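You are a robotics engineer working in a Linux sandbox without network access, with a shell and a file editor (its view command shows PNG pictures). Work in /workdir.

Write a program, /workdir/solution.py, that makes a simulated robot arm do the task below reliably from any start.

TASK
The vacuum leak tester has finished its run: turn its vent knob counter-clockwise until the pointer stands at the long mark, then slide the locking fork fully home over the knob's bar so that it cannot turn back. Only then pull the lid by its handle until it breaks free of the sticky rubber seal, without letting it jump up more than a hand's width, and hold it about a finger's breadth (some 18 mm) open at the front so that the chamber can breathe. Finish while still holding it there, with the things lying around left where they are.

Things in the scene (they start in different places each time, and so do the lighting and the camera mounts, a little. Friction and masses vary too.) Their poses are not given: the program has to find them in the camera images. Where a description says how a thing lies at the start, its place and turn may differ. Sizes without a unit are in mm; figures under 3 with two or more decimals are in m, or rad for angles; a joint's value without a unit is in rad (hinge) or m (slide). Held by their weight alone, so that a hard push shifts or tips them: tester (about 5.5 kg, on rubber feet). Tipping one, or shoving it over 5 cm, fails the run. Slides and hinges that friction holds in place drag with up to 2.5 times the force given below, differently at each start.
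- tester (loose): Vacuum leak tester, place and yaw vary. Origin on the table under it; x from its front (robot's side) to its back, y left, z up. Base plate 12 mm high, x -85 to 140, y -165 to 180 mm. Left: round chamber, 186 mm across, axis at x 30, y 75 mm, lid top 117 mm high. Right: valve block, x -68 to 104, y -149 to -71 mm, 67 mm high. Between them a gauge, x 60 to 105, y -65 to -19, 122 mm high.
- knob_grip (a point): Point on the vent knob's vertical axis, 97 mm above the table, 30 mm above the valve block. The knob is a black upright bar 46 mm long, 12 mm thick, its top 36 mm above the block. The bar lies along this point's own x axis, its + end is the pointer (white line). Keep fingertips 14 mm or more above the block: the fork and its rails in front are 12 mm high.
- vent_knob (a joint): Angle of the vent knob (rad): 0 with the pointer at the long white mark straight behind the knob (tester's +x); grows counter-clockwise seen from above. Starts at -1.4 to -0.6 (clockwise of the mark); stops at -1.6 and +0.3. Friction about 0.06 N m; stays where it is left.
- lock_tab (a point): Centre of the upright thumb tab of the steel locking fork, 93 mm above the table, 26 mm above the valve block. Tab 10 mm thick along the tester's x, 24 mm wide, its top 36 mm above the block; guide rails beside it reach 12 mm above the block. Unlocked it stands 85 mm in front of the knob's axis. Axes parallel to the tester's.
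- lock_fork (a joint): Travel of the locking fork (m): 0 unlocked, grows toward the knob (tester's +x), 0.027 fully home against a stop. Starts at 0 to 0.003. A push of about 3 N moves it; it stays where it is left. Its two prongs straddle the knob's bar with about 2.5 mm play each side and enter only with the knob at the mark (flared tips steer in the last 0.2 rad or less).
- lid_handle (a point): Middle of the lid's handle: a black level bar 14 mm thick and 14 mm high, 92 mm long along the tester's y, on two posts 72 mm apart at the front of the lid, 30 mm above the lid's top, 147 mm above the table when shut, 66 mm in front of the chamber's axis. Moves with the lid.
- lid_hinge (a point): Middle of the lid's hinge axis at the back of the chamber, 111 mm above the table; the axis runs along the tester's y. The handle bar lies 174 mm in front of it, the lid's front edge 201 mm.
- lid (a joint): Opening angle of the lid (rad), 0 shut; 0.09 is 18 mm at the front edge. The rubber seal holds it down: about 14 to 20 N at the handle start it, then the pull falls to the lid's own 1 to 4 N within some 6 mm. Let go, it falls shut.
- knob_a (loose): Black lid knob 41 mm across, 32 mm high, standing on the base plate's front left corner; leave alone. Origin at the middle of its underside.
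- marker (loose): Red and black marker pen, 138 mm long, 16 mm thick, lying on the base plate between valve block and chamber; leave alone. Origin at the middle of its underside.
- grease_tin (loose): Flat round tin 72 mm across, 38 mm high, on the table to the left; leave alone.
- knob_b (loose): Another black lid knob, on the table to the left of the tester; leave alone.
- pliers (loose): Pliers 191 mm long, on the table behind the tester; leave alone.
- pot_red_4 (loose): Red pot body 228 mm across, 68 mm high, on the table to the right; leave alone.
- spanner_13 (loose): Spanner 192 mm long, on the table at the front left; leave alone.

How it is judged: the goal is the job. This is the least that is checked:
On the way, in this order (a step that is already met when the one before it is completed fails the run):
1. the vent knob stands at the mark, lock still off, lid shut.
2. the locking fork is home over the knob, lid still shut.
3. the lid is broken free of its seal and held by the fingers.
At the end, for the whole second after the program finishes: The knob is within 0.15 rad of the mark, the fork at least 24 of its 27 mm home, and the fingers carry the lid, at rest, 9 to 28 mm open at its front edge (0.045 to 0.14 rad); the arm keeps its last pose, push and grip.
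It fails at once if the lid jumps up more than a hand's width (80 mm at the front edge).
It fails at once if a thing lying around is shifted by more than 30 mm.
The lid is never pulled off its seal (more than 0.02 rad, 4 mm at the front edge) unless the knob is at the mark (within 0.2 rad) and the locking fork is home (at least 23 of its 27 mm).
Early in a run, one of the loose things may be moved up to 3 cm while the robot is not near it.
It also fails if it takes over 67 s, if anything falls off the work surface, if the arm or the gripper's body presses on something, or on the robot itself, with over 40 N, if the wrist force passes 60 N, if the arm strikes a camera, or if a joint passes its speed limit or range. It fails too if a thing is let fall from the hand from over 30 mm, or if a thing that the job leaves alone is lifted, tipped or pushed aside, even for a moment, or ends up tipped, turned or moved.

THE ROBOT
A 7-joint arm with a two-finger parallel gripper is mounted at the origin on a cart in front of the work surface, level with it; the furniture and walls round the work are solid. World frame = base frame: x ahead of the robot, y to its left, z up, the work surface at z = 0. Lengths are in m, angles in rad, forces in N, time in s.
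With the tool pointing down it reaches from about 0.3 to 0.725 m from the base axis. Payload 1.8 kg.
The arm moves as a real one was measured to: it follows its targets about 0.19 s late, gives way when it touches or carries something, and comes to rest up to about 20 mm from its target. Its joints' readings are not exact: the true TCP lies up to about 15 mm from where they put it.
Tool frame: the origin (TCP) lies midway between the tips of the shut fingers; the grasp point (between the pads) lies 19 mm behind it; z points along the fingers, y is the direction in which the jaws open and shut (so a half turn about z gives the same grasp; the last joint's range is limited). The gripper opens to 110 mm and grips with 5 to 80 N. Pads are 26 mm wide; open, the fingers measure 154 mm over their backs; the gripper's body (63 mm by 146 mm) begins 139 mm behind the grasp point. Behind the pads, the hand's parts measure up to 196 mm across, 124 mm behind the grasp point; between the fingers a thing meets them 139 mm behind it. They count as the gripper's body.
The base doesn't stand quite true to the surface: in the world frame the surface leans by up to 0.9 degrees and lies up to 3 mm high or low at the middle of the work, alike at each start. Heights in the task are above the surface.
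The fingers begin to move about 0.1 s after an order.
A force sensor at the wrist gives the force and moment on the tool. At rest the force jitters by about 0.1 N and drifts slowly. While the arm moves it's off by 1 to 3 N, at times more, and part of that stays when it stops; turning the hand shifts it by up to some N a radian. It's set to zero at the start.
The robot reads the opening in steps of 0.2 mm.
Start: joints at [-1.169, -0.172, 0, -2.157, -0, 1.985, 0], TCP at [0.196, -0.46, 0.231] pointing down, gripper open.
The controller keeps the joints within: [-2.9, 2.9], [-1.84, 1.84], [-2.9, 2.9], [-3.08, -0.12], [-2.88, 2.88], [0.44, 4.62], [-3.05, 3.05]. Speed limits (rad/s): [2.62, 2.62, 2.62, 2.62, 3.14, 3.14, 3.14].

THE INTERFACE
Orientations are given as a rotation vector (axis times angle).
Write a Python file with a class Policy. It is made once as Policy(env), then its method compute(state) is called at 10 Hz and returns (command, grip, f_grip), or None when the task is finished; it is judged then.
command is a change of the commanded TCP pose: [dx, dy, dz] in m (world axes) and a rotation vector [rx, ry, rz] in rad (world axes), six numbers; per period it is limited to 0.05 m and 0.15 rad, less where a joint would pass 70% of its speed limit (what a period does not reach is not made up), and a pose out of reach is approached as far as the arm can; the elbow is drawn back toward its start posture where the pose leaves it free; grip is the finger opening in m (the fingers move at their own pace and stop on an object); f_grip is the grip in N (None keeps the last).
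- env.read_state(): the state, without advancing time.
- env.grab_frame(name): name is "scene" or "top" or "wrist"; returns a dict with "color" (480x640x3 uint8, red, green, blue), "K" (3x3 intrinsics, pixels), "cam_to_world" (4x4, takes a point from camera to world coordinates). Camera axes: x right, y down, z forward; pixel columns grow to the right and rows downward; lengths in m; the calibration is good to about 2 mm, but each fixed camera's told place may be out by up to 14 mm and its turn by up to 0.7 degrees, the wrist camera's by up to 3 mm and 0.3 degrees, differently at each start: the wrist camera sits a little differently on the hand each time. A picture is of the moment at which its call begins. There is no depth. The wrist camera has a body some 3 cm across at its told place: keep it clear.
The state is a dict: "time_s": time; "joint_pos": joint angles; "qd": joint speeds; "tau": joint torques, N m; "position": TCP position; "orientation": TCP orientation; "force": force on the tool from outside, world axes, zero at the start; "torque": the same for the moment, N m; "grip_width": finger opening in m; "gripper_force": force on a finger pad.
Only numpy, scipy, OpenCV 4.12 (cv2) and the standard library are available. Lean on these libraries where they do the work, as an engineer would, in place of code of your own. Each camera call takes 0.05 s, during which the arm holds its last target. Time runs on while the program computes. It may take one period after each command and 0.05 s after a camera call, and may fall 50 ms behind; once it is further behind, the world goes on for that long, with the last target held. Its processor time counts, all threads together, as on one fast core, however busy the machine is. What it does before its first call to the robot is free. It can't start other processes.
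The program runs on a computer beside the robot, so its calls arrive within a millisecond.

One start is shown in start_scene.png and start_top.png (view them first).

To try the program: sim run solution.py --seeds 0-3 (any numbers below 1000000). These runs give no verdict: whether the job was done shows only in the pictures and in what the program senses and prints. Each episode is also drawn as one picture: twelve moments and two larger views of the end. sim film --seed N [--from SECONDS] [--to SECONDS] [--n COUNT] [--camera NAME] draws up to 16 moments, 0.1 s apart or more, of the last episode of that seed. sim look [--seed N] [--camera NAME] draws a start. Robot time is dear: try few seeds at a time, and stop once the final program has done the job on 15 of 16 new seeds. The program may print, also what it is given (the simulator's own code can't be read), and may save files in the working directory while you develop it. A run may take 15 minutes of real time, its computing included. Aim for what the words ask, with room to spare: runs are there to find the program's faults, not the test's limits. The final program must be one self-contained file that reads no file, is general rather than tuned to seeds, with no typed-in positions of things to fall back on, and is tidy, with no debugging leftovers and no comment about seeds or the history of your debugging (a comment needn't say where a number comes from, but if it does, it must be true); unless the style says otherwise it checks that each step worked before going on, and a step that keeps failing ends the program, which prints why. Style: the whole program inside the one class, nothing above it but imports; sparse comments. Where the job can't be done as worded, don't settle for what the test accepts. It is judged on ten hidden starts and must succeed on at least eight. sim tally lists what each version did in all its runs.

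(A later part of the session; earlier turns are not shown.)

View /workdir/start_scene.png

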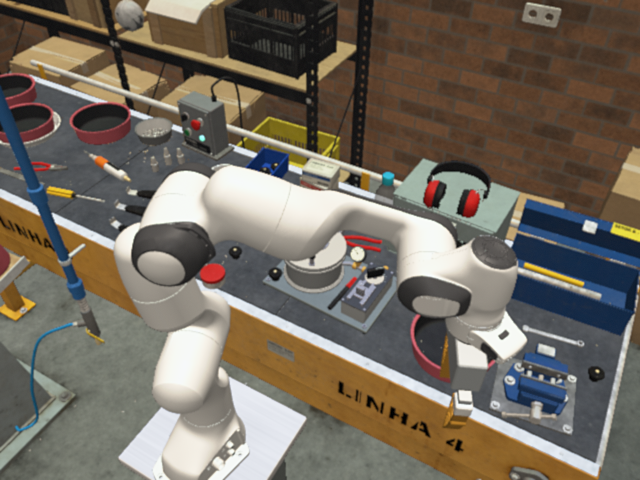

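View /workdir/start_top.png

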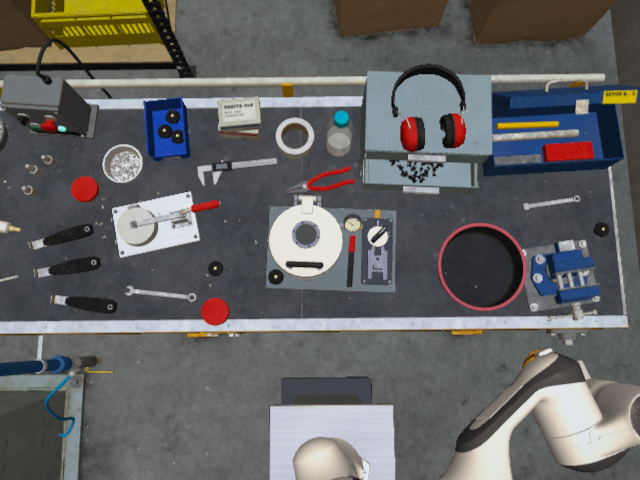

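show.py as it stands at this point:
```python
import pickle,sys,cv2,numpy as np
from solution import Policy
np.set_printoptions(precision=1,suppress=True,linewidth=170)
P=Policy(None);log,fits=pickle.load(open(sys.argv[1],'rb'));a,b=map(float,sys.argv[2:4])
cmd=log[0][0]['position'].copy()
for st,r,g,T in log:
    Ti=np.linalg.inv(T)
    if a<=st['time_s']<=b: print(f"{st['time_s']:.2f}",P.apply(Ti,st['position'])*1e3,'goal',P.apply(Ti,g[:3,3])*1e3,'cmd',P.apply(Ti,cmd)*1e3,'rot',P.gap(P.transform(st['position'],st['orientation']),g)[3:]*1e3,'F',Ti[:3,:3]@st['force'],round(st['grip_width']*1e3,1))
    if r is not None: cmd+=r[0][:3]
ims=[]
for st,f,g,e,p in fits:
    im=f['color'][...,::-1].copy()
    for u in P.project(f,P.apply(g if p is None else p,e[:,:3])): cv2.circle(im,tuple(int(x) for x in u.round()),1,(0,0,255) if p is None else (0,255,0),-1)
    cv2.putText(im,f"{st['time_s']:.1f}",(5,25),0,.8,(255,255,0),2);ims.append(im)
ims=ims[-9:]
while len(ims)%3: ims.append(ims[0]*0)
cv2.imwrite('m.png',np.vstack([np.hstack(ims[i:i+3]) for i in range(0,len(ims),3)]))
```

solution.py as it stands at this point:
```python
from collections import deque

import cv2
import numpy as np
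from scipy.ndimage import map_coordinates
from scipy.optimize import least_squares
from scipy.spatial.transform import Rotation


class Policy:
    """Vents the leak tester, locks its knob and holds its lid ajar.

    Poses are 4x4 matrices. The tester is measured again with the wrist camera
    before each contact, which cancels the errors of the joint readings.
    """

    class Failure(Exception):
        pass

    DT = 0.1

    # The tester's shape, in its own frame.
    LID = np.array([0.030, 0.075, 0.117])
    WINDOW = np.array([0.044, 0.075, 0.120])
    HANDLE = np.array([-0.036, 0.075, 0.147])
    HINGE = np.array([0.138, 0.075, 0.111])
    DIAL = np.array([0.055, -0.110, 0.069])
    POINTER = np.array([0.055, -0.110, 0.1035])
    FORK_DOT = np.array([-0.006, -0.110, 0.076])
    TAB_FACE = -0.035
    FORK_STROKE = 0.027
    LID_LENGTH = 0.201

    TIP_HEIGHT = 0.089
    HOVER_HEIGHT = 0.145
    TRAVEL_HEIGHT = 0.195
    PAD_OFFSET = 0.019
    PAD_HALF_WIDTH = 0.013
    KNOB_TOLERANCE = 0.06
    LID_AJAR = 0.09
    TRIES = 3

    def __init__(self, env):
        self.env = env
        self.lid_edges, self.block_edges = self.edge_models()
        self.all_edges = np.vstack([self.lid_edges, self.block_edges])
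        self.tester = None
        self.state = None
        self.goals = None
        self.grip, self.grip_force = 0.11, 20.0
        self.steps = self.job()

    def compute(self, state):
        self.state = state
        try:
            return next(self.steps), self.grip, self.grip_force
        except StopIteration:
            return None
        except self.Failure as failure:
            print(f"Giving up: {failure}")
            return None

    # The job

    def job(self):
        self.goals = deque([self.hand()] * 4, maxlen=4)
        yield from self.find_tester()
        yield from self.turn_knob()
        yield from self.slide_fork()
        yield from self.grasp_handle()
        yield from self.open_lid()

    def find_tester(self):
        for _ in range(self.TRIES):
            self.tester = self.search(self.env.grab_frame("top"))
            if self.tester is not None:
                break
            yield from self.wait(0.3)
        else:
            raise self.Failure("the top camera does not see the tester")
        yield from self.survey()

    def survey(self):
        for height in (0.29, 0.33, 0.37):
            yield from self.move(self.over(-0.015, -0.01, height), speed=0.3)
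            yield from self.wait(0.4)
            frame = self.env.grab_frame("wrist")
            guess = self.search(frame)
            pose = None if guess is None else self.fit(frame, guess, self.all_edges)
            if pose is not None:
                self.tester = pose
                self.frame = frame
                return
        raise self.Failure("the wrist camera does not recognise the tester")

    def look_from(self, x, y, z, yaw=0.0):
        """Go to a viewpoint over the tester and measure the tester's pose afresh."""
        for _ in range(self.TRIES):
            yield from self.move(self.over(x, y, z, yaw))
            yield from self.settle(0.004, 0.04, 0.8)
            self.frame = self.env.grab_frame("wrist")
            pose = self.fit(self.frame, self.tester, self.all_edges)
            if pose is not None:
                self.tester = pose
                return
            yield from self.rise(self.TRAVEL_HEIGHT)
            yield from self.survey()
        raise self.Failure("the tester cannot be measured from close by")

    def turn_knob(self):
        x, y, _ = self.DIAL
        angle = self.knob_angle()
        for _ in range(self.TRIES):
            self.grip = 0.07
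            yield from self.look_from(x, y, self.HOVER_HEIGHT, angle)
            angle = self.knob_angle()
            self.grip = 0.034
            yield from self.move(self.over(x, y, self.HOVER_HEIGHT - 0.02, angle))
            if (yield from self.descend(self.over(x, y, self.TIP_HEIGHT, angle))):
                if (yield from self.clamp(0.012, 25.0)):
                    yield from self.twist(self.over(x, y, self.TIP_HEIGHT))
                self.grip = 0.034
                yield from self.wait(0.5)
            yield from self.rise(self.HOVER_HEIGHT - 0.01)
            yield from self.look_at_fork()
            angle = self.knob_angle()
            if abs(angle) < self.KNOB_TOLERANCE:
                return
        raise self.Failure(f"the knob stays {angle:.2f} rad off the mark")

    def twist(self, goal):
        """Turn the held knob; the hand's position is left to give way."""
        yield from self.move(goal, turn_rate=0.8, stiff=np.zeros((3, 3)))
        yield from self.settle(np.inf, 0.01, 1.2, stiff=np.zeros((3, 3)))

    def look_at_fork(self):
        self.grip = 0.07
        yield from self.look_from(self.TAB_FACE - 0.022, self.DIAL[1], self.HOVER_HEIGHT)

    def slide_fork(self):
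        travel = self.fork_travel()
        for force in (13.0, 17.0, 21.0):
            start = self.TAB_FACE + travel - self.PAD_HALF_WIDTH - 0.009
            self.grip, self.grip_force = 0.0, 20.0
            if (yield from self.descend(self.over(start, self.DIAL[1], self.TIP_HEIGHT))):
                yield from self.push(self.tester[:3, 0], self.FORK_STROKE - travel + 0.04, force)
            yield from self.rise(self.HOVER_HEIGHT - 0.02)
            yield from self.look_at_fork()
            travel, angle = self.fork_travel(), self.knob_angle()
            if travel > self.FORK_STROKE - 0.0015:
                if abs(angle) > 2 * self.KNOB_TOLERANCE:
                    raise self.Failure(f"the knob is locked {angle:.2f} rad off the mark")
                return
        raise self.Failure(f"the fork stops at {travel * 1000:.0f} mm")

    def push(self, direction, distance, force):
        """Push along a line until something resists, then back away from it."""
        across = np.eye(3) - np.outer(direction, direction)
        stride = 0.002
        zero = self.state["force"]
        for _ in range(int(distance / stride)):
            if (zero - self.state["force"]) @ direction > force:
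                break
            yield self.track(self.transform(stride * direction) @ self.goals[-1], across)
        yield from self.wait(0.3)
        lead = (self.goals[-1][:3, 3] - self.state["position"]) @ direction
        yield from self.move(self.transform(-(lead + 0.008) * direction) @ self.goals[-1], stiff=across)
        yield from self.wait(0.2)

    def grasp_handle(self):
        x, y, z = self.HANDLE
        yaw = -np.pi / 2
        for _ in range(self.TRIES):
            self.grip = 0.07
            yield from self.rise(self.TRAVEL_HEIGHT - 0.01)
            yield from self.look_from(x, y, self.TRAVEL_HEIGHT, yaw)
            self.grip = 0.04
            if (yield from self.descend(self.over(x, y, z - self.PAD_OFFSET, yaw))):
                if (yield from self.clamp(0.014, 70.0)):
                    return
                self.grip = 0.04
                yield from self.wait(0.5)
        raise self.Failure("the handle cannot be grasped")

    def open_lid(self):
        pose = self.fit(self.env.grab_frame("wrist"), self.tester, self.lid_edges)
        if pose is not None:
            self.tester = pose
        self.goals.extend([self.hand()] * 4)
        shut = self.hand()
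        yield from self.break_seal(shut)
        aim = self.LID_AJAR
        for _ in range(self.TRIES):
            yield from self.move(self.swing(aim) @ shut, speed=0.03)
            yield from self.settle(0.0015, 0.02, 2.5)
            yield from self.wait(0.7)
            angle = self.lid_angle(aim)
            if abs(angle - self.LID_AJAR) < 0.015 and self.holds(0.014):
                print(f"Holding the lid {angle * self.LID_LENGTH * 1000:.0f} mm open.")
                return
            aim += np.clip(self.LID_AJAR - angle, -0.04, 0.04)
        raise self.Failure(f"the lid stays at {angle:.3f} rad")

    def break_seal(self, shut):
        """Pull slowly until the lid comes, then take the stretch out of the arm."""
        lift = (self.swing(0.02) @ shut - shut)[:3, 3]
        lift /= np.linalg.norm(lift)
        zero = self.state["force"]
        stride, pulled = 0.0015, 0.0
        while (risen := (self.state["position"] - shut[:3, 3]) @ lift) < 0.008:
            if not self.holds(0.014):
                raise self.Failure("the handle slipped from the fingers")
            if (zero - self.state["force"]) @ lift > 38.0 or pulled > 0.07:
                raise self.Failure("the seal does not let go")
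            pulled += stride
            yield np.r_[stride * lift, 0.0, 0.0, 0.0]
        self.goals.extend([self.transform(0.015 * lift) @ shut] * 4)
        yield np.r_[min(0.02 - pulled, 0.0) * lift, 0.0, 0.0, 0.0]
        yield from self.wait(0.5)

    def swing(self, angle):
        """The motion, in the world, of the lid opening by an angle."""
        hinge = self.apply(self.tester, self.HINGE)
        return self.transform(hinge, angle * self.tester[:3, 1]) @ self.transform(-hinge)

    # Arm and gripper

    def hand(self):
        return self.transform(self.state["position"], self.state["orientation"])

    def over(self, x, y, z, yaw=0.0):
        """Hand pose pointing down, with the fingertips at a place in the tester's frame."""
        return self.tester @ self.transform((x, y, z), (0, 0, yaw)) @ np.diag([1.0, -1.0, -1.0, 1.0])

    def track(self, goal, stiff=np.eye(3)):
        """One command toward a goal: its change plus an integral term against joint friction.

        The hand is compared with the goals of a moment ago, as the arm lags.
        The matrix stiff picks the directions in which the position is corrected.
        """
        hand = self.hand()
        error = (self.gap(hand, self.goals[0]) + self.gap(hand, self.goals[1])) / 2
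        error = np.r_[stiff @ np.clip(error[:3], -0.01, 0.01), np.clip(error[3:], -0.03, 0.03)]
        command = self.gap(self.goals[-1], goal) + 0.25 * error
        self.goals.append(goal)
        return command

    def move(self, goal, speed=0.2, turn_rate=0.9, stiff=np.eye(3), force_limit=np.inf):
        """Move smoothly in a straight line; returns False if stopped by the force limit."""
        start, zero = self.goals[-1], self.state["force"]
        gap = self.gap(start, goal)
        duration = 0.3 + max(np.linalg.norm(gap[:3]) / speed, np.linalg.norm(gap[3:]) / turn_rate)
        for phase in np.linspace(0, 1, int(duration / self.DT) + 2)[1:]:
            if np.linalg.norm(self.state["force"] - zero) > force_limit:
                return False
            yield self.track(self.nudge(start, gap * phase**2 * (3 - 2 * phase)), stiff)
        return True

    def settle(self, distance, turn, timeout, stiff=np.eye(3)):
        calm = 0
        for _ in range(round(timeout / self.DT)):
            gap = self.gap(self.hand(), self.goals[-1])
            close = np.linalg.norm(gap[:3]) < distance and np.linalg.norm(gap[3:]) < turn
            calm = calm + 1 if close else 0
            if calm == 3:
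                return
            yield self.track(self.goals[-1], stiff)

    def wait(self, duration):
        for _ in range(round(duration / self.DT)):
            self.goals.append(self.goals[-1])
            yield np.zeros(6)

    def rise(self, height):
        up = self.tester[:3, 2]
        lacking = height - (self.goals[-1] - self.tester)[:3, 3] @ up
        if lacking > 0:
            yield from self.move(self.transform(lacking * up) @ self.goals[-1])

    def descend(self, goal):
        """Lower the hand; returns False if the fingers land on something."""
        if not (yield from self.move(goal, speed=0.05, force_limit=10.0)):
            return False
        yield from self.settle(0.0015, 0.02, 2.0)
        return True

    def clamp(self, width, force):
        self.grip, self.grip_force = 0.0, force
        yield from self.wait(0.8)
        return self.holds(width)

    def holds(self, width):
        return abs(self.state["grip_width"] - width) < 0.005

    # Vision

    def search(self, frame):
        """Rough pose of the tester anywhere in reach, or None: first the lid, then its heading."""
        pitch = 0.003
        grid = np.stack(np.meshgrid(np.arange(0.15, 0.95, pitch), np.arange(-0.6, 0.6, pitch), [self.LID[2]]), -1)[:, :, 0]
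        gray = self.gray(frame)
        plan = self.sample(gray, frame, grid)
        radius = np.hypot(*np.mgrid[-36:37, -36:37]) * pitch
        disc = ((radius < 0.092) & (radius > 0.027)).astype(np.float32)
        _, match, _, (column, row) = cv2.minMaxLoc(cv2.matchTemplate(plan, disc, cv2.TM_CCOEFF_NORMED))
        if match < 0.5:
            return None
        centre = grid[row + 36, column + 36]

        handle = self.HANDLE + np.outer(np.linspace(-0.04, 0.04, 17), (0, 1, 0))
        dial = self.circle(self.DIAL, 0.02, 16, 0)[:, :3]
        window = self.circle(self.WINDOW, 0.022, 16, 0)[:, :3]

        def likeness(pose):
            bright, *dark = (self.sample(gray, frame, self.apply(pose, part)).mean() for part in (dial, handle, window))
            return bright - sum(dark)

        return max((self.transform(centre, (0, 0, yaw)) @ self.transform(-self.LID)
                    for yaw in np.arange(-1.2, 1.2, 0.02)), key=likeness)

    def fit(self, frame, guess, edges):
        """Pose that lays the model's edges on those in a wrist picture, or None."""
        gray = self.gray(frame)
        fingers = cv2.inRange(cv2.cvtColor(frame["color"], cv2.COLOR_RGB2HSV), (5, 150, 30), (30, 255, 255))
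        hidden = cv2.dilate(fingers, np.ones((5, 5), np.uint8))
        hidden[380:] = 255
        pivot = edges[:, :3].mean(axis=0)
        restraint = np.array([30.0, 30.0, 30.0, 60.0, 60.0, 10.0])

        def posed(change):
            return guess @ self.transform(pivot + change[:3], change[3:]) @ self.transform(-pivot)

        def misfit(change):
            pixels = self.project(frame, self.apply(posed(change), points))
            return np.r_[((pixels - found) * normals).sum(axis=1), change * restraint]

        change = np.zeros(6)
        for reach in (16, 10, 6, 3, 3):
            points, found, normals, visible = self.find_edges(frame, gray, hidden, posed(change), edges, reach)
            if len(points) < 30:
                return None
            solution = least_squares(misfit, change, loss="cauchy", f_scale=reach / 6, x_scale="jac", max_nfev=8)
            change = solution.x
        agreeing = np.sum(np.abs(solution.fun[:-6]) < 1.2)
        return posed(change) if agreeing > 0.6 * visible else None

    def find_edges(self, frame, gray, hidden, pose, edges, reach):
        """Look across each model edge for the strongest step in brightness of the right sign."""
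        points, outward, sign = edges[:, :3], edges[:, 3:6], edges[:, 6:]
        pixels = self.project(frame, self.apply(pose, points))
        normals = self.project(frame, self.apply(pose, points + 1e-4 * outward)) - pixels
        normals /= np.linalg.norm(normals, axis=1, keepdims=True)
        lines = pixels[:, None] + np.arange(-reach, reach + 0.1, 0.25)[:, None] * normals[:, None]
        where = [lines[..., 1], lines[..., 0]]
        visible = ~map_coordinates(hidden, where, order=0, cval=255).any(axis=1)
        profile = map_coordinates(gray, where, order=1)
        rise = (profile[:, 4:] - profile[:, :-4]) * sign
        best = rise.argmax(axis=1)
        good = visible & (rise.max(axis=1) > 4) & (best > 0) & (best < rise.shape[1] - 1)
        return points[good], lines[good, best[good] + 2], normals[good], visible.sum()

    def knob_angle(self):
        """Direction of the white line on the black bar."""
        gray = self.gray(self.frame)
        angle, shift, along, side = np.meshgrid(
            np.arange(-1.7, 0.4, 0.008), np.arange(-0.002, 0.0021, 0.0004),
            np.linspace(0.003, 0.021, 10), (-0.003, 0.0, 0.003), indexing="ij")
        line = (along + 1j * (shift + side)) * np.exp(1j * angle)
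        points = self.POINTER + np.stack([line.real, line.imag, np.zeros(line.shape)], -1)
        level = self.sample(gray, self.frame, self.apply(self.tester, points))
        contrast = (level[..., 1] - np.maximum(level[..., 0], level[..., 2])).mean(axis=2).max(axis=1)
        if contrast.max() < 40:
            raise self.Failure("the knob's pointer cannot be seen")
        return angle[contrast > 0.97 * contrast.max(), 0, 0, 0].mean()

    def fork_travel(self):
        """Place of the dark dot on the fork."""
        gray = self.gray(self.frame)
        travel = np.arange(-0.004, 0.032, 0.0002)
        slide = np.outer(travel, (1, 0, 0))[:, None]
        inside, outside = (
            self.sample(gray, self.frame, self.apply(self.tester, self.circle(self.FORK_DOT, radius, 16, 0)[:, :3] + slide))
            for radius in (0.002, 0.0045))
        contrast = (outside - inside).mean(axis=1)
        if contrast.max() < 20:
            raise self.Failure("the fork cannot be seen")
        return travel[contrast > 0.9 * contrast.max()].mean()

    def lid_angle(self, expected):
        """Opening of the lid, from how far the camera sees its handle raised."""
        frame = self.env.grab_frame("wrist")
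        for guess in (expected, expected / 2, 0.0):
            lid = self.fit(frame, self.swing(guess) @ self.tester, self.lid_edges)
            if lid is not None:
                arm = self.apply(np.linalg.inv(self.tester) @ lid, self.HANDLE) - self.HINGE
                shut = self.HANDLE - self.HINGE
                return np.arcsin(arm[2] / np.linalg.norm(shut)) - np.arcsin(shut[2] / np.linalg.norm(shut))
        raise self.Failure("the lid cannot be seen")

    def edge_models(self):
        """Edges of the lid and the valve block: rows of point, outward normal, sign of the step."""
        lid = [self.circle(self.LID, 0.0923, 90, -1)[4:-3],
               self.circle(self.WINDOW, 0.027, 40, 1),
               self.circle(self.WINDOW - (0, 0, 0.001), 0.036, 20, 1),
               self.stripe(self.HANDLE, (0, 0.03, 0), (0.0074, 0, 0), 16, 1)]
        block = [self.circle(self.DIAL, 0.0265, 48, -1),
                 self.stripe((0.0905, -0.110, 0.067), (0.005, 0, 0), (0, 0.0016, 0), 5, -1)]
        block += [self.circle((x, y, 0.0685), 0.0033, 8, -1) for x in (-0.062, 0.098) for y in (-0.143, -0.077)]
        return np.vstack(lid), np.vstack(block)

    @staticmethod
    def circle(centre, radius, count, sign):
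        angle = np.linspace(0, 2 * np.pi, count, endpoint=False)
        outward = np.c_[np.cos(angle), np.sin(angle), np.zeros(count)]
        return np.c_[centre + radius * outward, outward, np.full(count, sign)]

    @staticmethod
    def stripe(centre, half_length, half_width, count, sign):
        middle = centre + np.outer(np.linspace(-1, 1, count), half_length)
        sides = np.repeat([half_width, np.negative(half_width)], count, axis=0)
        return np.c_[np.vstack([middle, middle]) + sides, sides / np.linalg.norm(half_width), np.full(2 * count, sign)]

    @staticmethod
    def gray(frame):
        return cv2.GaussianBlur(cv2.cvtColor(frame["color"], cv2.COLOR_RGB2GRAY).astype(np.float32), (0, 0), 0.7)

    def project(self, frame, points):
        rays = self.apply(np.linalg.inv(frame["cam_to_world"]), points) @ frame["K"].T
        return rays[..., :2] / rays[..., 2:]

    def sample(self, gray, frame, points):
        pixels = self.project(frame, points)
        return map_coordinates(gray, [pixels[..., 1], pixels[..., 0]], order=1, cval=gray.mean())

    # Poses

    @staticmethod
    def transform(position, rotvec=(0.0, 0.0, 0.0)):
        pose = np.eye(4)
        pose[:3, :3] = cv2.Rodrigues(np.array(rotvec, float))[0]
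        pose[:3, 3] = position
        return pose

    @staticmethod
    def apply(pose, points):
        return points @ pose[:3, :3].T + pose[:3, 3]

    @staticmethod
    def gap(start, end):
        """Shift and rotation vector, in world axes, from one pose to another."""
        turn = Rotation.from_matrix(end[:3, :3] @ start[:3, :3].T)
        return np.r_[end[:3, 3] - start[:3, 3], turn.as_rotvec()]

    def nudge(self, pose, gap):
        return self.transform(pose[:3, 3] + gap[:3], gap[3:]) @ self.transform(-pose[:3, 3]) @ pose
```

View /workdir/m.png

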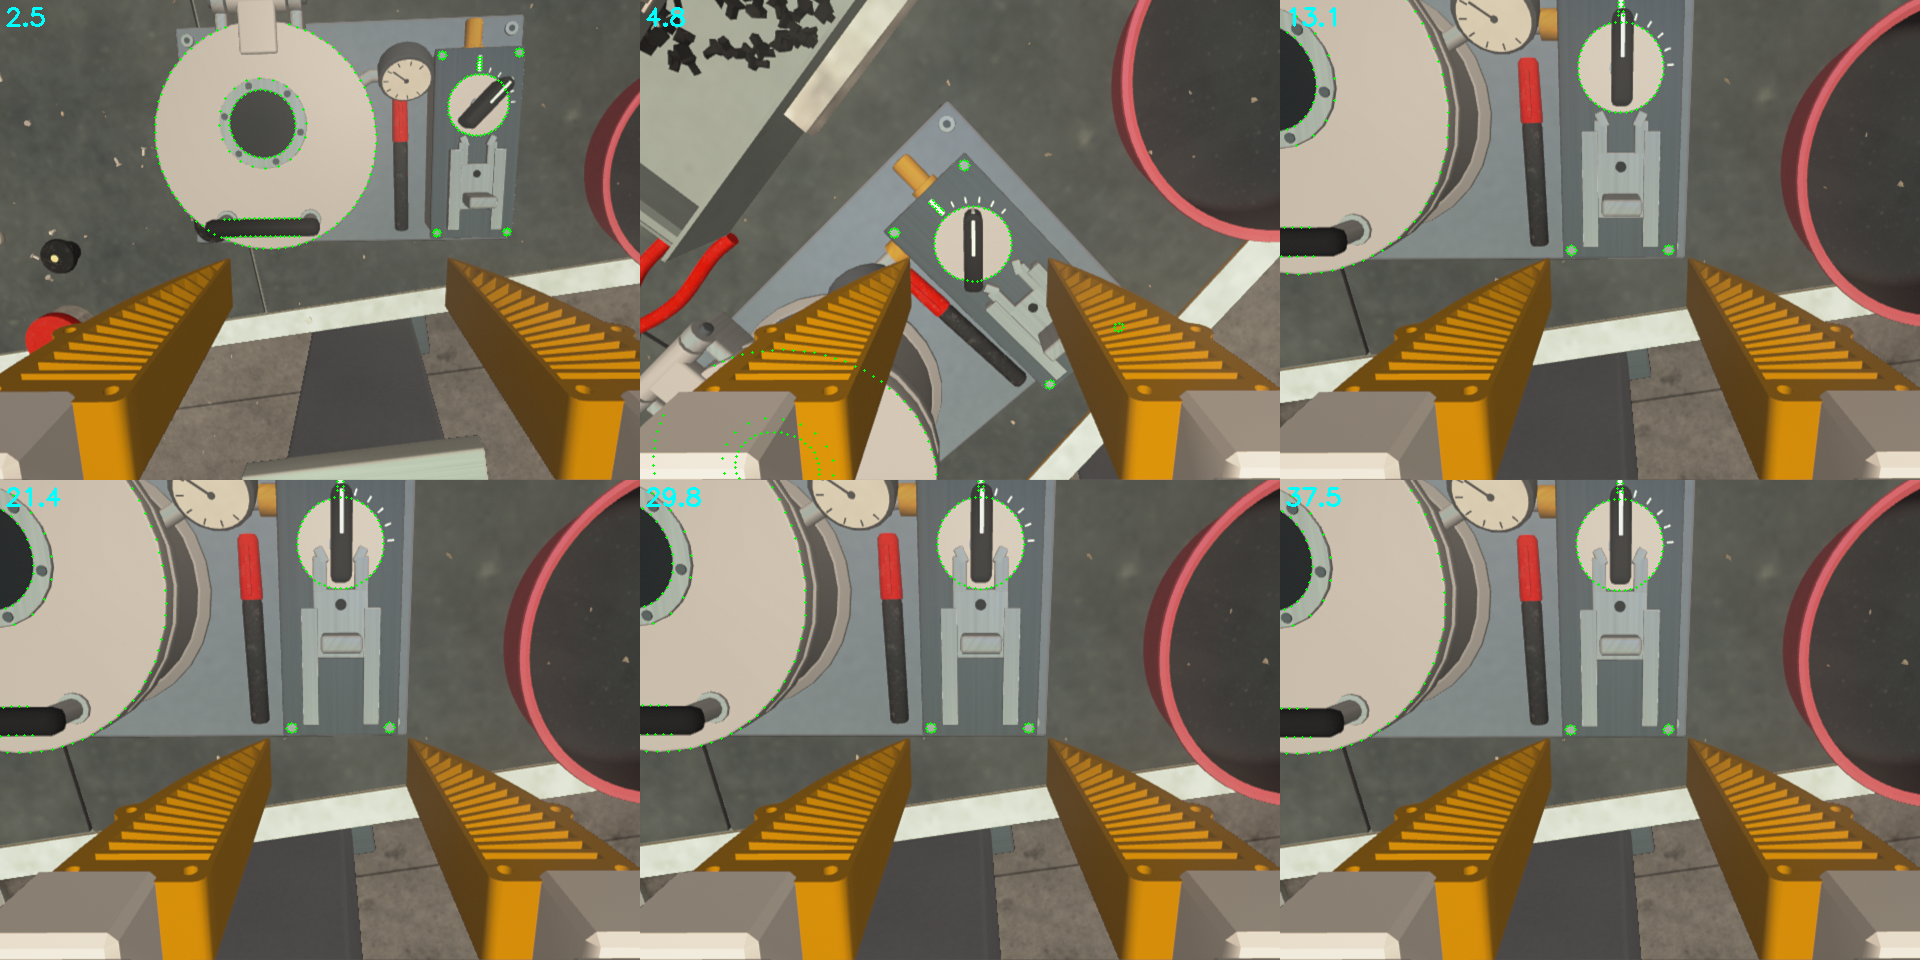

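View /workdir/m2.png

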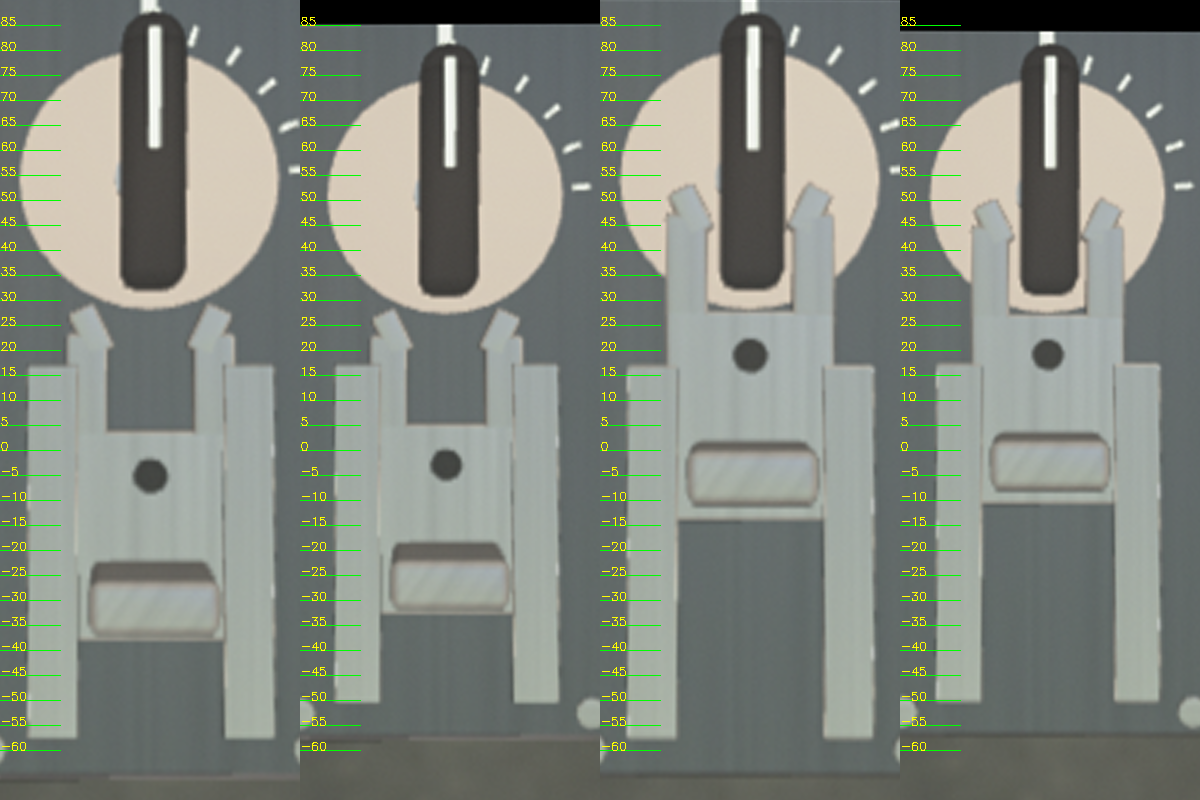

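```bash
cd /workdir; python3 - <<'E'
s=open('solution.py').read()
def rep(a,b):
    global s
    assert s.count(a)==1,a
    s=s.replace(a,b)
rep("FORK_DOT = np.array([-0.006","FORK_DOT = np.array([-0.008")
rep("HOVER_HEIGHT = 0.145","CLEAR_HEIGHT = 0.125\n    HOVER_HEIGHT = 0.16")
rep("self.goals = None\n","self.goals = None\n        self.trim = np.zeros(6)\n")
rep("self.tester = None\n        self.state","self.tester = None\n        self.frame = None\n        self.state")
rep("self.look_from(x, y, self.HOVER_HEIGHT, angle)","self.look_from(x - 0.03 * np.cos(angle), y - 0.03 * np.sin(angle), self.HOVER_HEIGHT, angle)")
rep("self.over(x, y, self.HOVER_HEIGHT - 0.02, angle)","self.over(x, y, self.CLEAR_HEIGHT, angle)")
rep("self.rise(self.HOVER_HEIGHT - 0.01)","self.rise(self.CLEAR_HEIGHT + 0.015)")
rep("self.rise(self.HOVER_HEIGHT - 0.02)","self.rise(self.CLEAR_HEIGHT)")
rep("self.look_from(self.TAB_FACE - 0.022,","self.look_from(self.TAB_FACE - 0.01,")
rep("(13.0, 17.0, 21.0)","(11.0, 15.0, 19.0)")
rep("""            if (yield from self.descend(self.over(start,""","""            yield from self.move(self.over(start, self.DIAL[1], self.CLEAR_HEIGHT))
            if (yield from self.descend(self.over(start,""")
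rep("self.FORK_STROKE - travel + 0.04, force","self.FORK_STROKE - travel + 0.07, force")
rep("stride = 0.002\n        zero = self.state[\"force\"]","stride = 0.0025\n        zero, trim = self.state[\"force\"], self.trim")
rep("""        yield from self.move(self.transform(-(lead + 0.008) * direction) @ self.goals[-1], stiff=across)
        yield from self.wait(0.2)
""","""        back = self.transform(-(lead + 0.015) * direction) @ self.goals[-1]
        yield from self.relax(self.gap(self.goals[-1], back) + trim - self.trim, 0.6)
        self.trim = trim
        self.goals.extend([back] * 4)
""")
rep("""        command = self.gap(self.goals[-1], goal) + 0.25 * error
""","""        command = self.gap(self.goals[-1], goal) + 0.25 * error
        self.trim = self.trim + 0.25 * error
""")
rep("""    def wait(self, duration):""","""    def relax(self, change, duration):
        \"\"\"Shift the commanded pose without feedback, to unload the arm.\"\"\"
        count = round(duration / self.DT)
        for _ in range(count):
            yield change / count
        yield from self.wait(0.3)

    def wait(self, duration):""")
rep("return abs(self.state[\"grip_width\"] - width) < 0.005","return 0.3 * width < self.state[\"grip_width\"] < width + 0.004")
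rep("while (risen := (self.state[\"position\"] - shut[:3, 3]) @ lift) < 0.008","while (self.state[\"position\"] - shut[:3, 3]) @ lift < 0.008")
rep("pulled > 0.07","pulled > 0.075")
open('solution.py','w').write(s)
E
cat solution.py wrap.txt > dev.py; sim run dev.py --seeds 1 | tee o.txt; python3 show.py $(grep -o 'd/r.*pkl' o.txt) $(grep -o 'break_seal [0-9.]*' o.txt | awk '{print $2-1}') 99
```

View /workdir/m.png

```text
seed 1: ran (36.95 s, 0.05 s of it while the program computed)
  peaks (forces smoothed over 0.04 s; joint_speed as a share of its limit): {'wrist_N': 19.69, 'joint_speed': 0.41}
  printed:
      fit 2.5 [-0.0072 -0.0049  0.0086 -0.0214 -0.0004  0.0921] 0.033
    find_tester 0.0-2.5 None tcp [-33.1   7.1 277.2] F [ 1.4  2.8 -0.3] w 110.0
      knob -0.76
      fit 4.7 [ 0.0019  0.0039 -0.0019  0.0039 -0.      0.0053] 0.028
      knob -0.757
    descend 5.3-8.4 True tcp [  55.  -110.8   89.3] F [0.9 0.6 0.2] w 34.0
    clamp 8.4-9.2 True tcp [  55.3 -109.6   89.3] F [ 1.   0.7 -0.1] w 9.9
    twist 9.2-11.5 None tcp [  55.4 -109.5   89.4] F [ 2.5  1.9 -2.6] w 9.9
      fit 14.3 [-0.0015  0.0005  0.0004  0.0054 -0.0006 -0.0004] 0.026
      knob 0.011
    turn_knob 2.5-14.3 None tcp [ -47.2 -108.4  160.6] F [1.3 3.  0. ] w 70.0
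      fork 0.0029
    descend 14.8-16.9 True tcp [ -53.9 -109.6   89.4] F [1.3 2.9 0. ] w 0.5
    push 16.9-20.9 None tcp [ -28.9 -110.6   82.8] F [ 1.1  2.7 -0.4] w 0.5
      fit 22.4 [-0.0001  0.0002  0.      0.0002  0.0019  0.0005] 0.023
      fork 0.0269
      knob 0.0
    slide_fork 14.3-22.4 None tcp [ -45.2 -109.5  158.2] F [1.3 2.8 0.3] w 70.0
      fit 25.6 [ 0.0055 -0.0007  0.0031 -0.0061 -0.0085 -0.002 ] 0.037
    descend 25.6-28.1 True tcp [-35.9  75.  127.7] F [-1.3 -0.3  0.2] w 40.1
    clamp 28.1-28.9 True tcp [-37.4  75.  127.2] F [-3.  -0.6  1.6] w 11.3
    grasp_handle 22.4-28.9 None tcp [-37.4  75.  127.2] F [-3.  -0.6  1.6] w 11.3
      fit 28.9 [-0.0006  0.0035  0.0003  0.0076  0.0057 -0.0022] 0.028
    break_seal 28.9-32.9 None tcp [-34.4  71.8 139.2] F [-0.2 -1.  -2.5] w 11.1
      fit 35.6 [-0.0004 -0.0014 -0.0002 -0.0012  0.     -0.0043] 0.032
      lid 0.0882
    Holding the lid 18 mm open.
    open_lid 28.9-35.6 None tcp [-35.3  70.9 141.7] F [-3.3 -0.9 -3.6] w 11.3
    d/r003_53771.pkl
seed 1 drawn, picture: /workdir/pics/film_4_1.png
1 run
27.95 [-35.8  75.  128.9] goal [-36.  75. 128.] cmd [-33.7  72.8 125.5] rot [-0.   0.6  0.1] F [-1.5 -1.   0. ] 40.1
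28.05 [-35.9  75.  128.2] goal [-36.  75. 128.] cmd [-33.7  72.8 125.3] rot [-0.   0.2  0.1] F [-1.3 -0.7  0.1] 40.1
28.15 [-35.9  75.  127.7] goal [-36.  75. 128.] cmd [-33.8  72.8 125.2] rot [-0.  -0.2  0.1] F [-1.2 -0.5  0.2] 40.1
28.25 [-35.9  75.  127.5] goal [-36.  75. 128.] cmd [-33.8  72.8 125.2] rot [-0.  -0.4  0.1] F [-1.4 -0.9  0.1] 40.1
28.35 [-35.9  75.  127.4] goal [-36.  75. 128.] cmd [-33.8  72.8 125.2] rot [-0.  -0.5  0. ] F [-6.3 -0.8  6.1] 14.3
28.45 [-37.4  75.  127.2] goal [-36.  75. 128.] cmd [-33.8  72.8 125.2] rot [ 1.2 -3.8 -0.4] F [-3.1 -1.4  1.7] 11.3
28.55 [-37.4  75.  127.2] goal [-36.  75. 128.] cmd [-33.8  72.8 125.2] rot [ 1.1 -3.8 -0.2] F [-3.1 -1.3  2. ] 11.3
28.65 [-37.4  75.  127.2] goal [-36.  75. 128.] cmd [-33.8  72.8 125.2] rot [ 1.  -3.8 -0.2] F [-3.2 -1.2  1.9] 11.3
28.75 [-37.4  75.  127.2] goal [-36.  75. 128.] cmd [-33.8  72.8 125.2] rot [ 0.9 -3.8 -0.2] F [-2.9 -1.2  1.8] 11.3
28.85 [-37.4  75.  127.2] goal [-36.  75. 128.] cmd [-33.8  72.8 125.2] rot [ 0.8 -3.8 -0.1] F [-3.  -1.2  1.5] 11.3
28.95 [-37.3  72.4 126.2] goal [-37.3  72.4 126.2] cmd [-33.7  70.2 124.2] rot [0. 0. 0.] F [-2.9 -1.1  1.6] 11.3
29.10 [-37.3  72.4 126.2] goal [-37.3  72.4 126.2] cmd [-33.5  70.2 125.7] rot [-0.1  0.   0. ] F [-2.9 -1.1  1.3] 11.3
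29.20 [-37.3  72.4 126.2] goal [-37.3  72.4 126.2] cmd [-33.4  70.2 127.2] rot [-0.2  0.   0.1] F [-2.8 -1.2  1.5] 11.3
29.30 [-37.3  72.4 126.2] goal [-37.3  72.4 126.2] cmd [-33.2  70.2 128.7] rot [-0.3  0.   0.1] F [-2.8 -1.2  1.2] 11.3
29.40 [-37.3  72.4 126.2] goal [-37.3  72.4 126.2] cmd [-33.1  70.2 130.2] rot [-0.4  0.   0.1] F [-2.8 -1.1  1.1] 11.3
29.50 [-37.3  72.4 126.2] goal [-37.3  72.4 126.2] cmd [-32.9  70.2 131.7] rot [-0.5  0.   0.1] F [-2.8 -1.2  1.1] 11.3
29.60 [-37.3  72.4 126.2] goal [-37.3  72.4 126.2] cmd [-32.8  70.2 133.2] rot [-0.6  0.   0.2] F [-2.6 -1.2  1. ] 11.3
29.70 [-37.3  72.4 126.2] goal [-37.3  72.4 126.2] cmd [-32.7  70.2 134.7] rot [-0.7  0.1  0.2] F [-2.6 -1.1  0. ] 11.3
29.80 [-37.3  72.4 126.2] goal [-37.3  72.4 126.2] cmd [-32.5  70.2 136.2] rot [-0.7  0.2  0.2] F [-2.7 -1.3 -0.4] 11.3
29.90 [-37.2  72.5 126.3] goal [-37.3  72.4 126.2] cmd [-32.4  70.2 137.6] rot [-0.8  0.2  0.2] F [-2.8 -1.2 -1.1] 11.3
30.00 [-37.2  72.5 126.3] goal [-37.3  72.4 126.2] cmd [-32.2  70.2 139.1] rot [-0.9  0.3  0.3] F [-2.8 -1.2 -1.9] 11.3
30.10 [-37.2  72.5 126.3] goal [-37.3  72.4 126.2] cmd [-32.1  70.2 140.6] rot [-1.   0.4  0.3] F [-3.1 -1.3 -2.2] 11.3
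30.20 [-37.1  72.5 126.4] goal [-37.3  72.4 126.2] cmd [-31.9  70.2 142.1] rot [-1.   0.6  0.3] F [-3.5 -1.4 -2.5] 11.3
30.30 [-37.   72.5 126.8] goal [-37.3  72.4 126.2] cmd [-31.8  70.2 143.6] rot [-1.1  1.2  0.4] F [-3.8 -1.3 -2.9] 11.3
30.40 [-37.   72.5 126.9] goal [-37.3  72.4 126.2] cmd [-31.6  70.2 145.1] rot [-1.1  1.5  0.4] F [-3.7 -1.2 -3.7] 11.3
30.50 [-36.9  72.5 127.1] goal [-37.3  72.4 126.2] cmd [-31.5  70.2 146.6] rot [-1.2  1.5  0.4] F [-3.4 -1.3 -4.2] 11.3
30.60 [-36.9  72.5 127.3] goal [-37.3  72.4 126.2] cmd [-31.4  70.2 148.1] rot [-1.2  1.3  0.5] F [-2.8 -1.1 -5.5] 11.3
30.70 [-36.9  72.5 127.5] goal [-37.3  72.4 126.2] cmd [-31.2  70.2 149.6] rot [-1.3  1.1  0.5] F [-2.6 -1.  -6.7] 11.3
30.80 [-36.8  72.4 127.7] goal [-37.3  72.4 126.2] cmd [-31.1  70.2 151.1] rot [-1.3  0.9  0.6] F [-2.2 -1.2 -7.5] 11.3
30.90 [-36.8  72.4 127.9] goal [-37.3  72.4 126.2] cmd [-30.9  70.2 152.6] rot [-1.3  0.7  0.6] F [-1.9 -1.1 -8.7] 11.3
31.00 [-36.8  72.4 128. ] goal [-37.3  72.4 126.2] cmd [-30.8  70.2 154.1] rot [-1.4  0.6  0.7] F [ -1.3  -1.  -10. ] 11.3
31.10 [-36.7  72.4 128.1] goal [-37.3  72.4 126.2] cmd [-30.6  70.2 155.6] rot [-1.3  0.5  0.6] F [ -1.2  -1.  -10.5] 11.3
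31.20 [-36.7  72.4 128.4] goal [-37.3  72.4 126.2] cmd [-30.5  70.2 157.1] rot [-1.3  0.2  0.7] F [ -0.7  -0.6 -11.9] 11.3
31.30 [-36.7  72.4 128.6] goal [-37.3  72.4 126.2] cmd [-30.3  70.2 158.5] rot [-1.3  0.   0.7] F [ -0.3  -0.8 -13.1] 11.3
31.40 [-36.6  72.3 128.7] goal [-37.3  72.4 126.2] cmd [-30.2  70.2 160. ] rot [-1.3 -0.1  0.7] F [ -0.1  -0.8 -14.3] 11.3
31.50 [-36.6  72.3 128.8] goal [-37.3  72.4 126.2] cmd [-30.1  70.2 161.5] rot [-1.3 -0.2  0.7] F [  0.3  -0.7 -15.4] 11.3
31.60 [-36.6  72.3 128.9] goal [-37.3  72.4 126.2] cmd [-29.9  70.2 163. ] rot [-1.4 -0.3  0.7] F [  0.4  -0.9 -15.4] 11.3
31.70 [-36.5  72.3 129.3] goal [-37.3  72.4 126.2] cmd [-29.8  70.2 164.5] rot [-1.2 -1.   0.8] F [  0.6  -0.7 -17. ] 11.3
31.80 [-36.5  72.2 129.5] goal [-37.3  72.4 126.2] cmd [-29.6  70.2 166. ] rot [-1.2 -1.7  0.8] F [  0.9  -0.6 -17.9] 11.3
31.90 [-36.5  72.2 129.6] goal [-37.3  72.4 126.2] cmd [-29.5  70.2 167.5] rot [-1.2 -2.7  0.8] F [  1.   -0.7 -18.8] 11.3
32.00 [-36.5  72.2 129.7] goal [-37.3  72.4 126.2] cmd [-29.3  70.2 169. ] rot [-1.2 -3.8  0.9] F [  1.1  -0.6 -19.5] 11.3
32.10 [-36.3  72.2 130.4] goal [-37.3  72.4 126.2] cmd [-29.2  70.2 170.5] rot [-1.1 -4.8  0.9] F [  0.3  -0.7 -17.2] 11.3
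32.20 [-35.7  72.1 133.2] goal [-37.3  72.4 126.2] cmd [-29.   70.2 172. ] rot [-0.8 -7.   1.2] F [ -0.7  -1.5 -12.3] 11.3
32.30 [-34.7  71.9 137.5] goal [-35.9  72.4 141.1] cmd [-28.9  70.2 173.5] rot [-0.5 -9.7  1.8] F [ -0.4  -1.2 -11.8] 11.1
32.40 [-33.8  71.8 140.7] goal [-35.9  72.4 141.1] cmd [-31.7  70.2 144.1] rot [ -0.4 -10.9   2.4] F [-1.1 -1.3 -9.6] 11.1
32.50 [-34.1  71.7 140.5] goal [-35.9  72.4 141.1] cmd [-31.7  70.2 144.1] rot [ -0.3 -11.1   2.3] F [ 0.5 -0.9 -3.8] 11.1
32.60 [-34.3  71.7 139.5] goal [-35.9  72.4 141.1] cmd [-31.7  70.2 144.1] rot [ -0.2 -10.6   1.9] F [-0.  -1.2 -2.1] 11.1
32.70 [-34.4  71.8 139.3] goal [-35.9  72.4 141.1] cmd [-31.7  70.2 144.1] rot [ -0.1 -10.5   1.7] F [-0.1 -1.1 -2.3] 11.1
32.80 [-34.4  71.8 139.2] goal [-35.9  72.4 141.1] cmd [-31.7  70.2 144.1] rot [ -0.1 -10.4   1.7] F [-0.  -1.1 -2.4] 11.1
32.90 [-34.4  71.8 139.2] goal [-35.8  72.4 141.2] cmd [-31.7  70.2 144.1] rot [2.2 3.4 1.5] F [-0.  -1.  -2.5] 11.1
33.00 [-34.4  71.8 139.2] goal [-35.6  72.4 141.5] cmd [-32.   70.4 144.7] rot [ 7.4 33.9  1.2] F [-0.  -1.1 -2.4] 11.1
33.10 [-34.4  71.7 139.2] goal [-35.3  72.4 141.7] cmd [-32.1  70.6 145.5] rot [12.5 64.4  0.9] F [-0.1 -0.8 -2.5] 11.1
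33.20 [-34.5  71.7 139.1] goal [-35.2  72.4 141.9] cmd [-32.3  70.7 146.2] rot [14.8 77.2  0.9] F [-0.  -0.6 -2.5] 11.1
33.30 [-34.7  71.5 139.2] goal [-35.2  72.4 141.9] cmd [-32.5  70.9 146.8] rot [15.  67.4  1.2] F [ 0.4 -0.  -3. ] 11.1
33.40 [-34.9  71.3 139.2] goal [-35.2  72.4 141.9] cmd [-32.8  71.1 147.4] rot [15.3 51.1  1.7] F [-1.4 -0.2 -3.1] 11.3
33.50 [-35.1  71.2 139.3] goal [-35.2  72.4 141.9] cmd [-32.9  71.4 148. ] rot [15.5 38.5  2.1] F [-2.3 -0.2 -2.4] 11.3
33.60 [-35.2  71.1 139.3] goal [-35.2  72.4 141.9] cmd [-33.   71.7 148.6] rot [15.7 31.4  2.3] F [-2.4 -0.1 -3.2] 11.3
33.70 [-35.3  71.  139.4] goal [-35.2  72.4 141.9] cmd [-33.   72.  149.2] rot [15.8 26.   2.5] F [-2.3  0.4 -3.7] 11.3
33.80 [-35.4  70.9 139.5] goal [-35.2  72.4 141.9] cmd [-33.   72.4 149.8] rot [15.7 19.9  2.9] F [-2.2  0.1 -4.2] 11.3
33.90 [-35.5  70.9 139.5] goal [-35.2  72.4 141.9] cmd [-32.9  72.7 150.4] rot [14.5 13.2  4.1] F [-2.6 -0.1 -4.3] 11.3
34.00 [-35.6  70.9 139.6] goal [-35.2  72.4 141.9] cmd [-32.9  73.1 151. ] rot [12.3  6.9  4.2] F [-2.9 -0.7 -3.5] 11.3
34.10 [-35.4  70.8 140.6] goal [-35.2  72.4 141.9] cmd [-32.8  73.5 151.6] rot [9.7 2.1 4. ] F [-3.1 -0.3 -4. ] 11.3
34.20 [-35.3  70.8 141.4] goal [-35.2  72.4 141.9] cmd [-32.7  73.9 151.9] rot [ 7.3 -1.1  3.6] F [-3.1 -0.6 -4. ] 11.3
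34.30 [-35.2  70.8 141.7] goal [-35.2  72.4 141.9] cmd [-32.7  74.3 152. ] rot [ 5.3 -3.5  3.1] F [-3.2 -0.7 -3.9] 11.3
34.40 [-35.2  70.9 141.7] goal [-35.2  72.4 141.9] cmd [-32.7  74.7 152. ] rot [ 3.9 -4.7  2.7] F [-3.2 -0.8 -4.1] 11.3
34.50 [-35.3  70.9 141.7] goal [-35.2  72.4 141.9] cmd [-32.7  75.1 152.1] rot [ 3.  -4.9  2.4] F [-3.  -0.9 -3.7] 11.3
34.60 [-35.3  70.9 141.7] goal [-35.2  72.4 141.9] cmd [-32.7  75.5 152.1] rot [ 2.4 -5.   2.1] F [-3.2 -1.  -3.7] 11.3
34.70 [-35.3  70.9 141.7] goal [-35.2  72.4 141.9] cmd [-32.7  75.8 152.1] rot [ 2.1 -5.   1.9] F [-3.2 -1.1 -3.6] 11.3
34.80 [-35.3  70.9 141.7] goal [-35.2  72.4 141.9] cmd [-32.7  76.2 152.2] rot [ 1.9 -5.   1.7] F [-3.1 -1.4 -3.7] 11.3
34.90 [-35.3  70.9 141.7] goal [-35.2  72.4 141.9] cmd [-32.7  76.6 152.2] rot [ 1.8 -5.   1.5] F [-3.1 -1.4 -3.8] 11.3
35.00 [-35.3  70.9 141.7] goal [-35.2  72.4 141.9] cmd [-32.7  76.6 152.2] rot [ 1.7 -5.   1.3] F [-3.1 -1.6 -3.7] 11.3
35.10 [-35.3  70.9 141.7] goal [-35.2  72.4 141.9] cmd [-32.7  76.6 152.2] rot [ 1.7 -5.   1.2] F [-3.2 -1.5 -3.7] 11.3
35.20 [-35.3  70.9 141.7] goal [-35.2  72.4 141.9] cmd [-32.7  76.6 152.2] rot [ 1.7 -5.   1.2] F [-3.1 -1.5 -3.8] 11.3
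35.30 [-35.3  70.9 141.7] goal [-35.2  72.4 141.9] cmd [-32.7  76.6 152.2] rot [ 1.6 -5.   1.2] F [-3.2 -1.4 -3.7] 11.3
35.40 [-35.3  70.9 141.7] goal [-35.2  72.4 141.9] cmd [-32.7  76.6 152.2] rot [ 1.6 -5.   1.2] F [-3.2 -1.4 -3.7] 11.3
35.50 [-35.3  70.9 141.7] goal [-35.2  72.4 141.9] cmd [-32.7  76.6 152.2] rot [ 1.6 -5.   1.2] F [-3.2 -1.6 -3.7] 11.3
35.60 [-35.3  70.9 141.7] goal [-35.2  72.4 141.9] cmd [-32.7  76.6 152.2] rot [ 1.6 -5.   1.2] F [-3.1 -1.4 -3.6] 11.3
```

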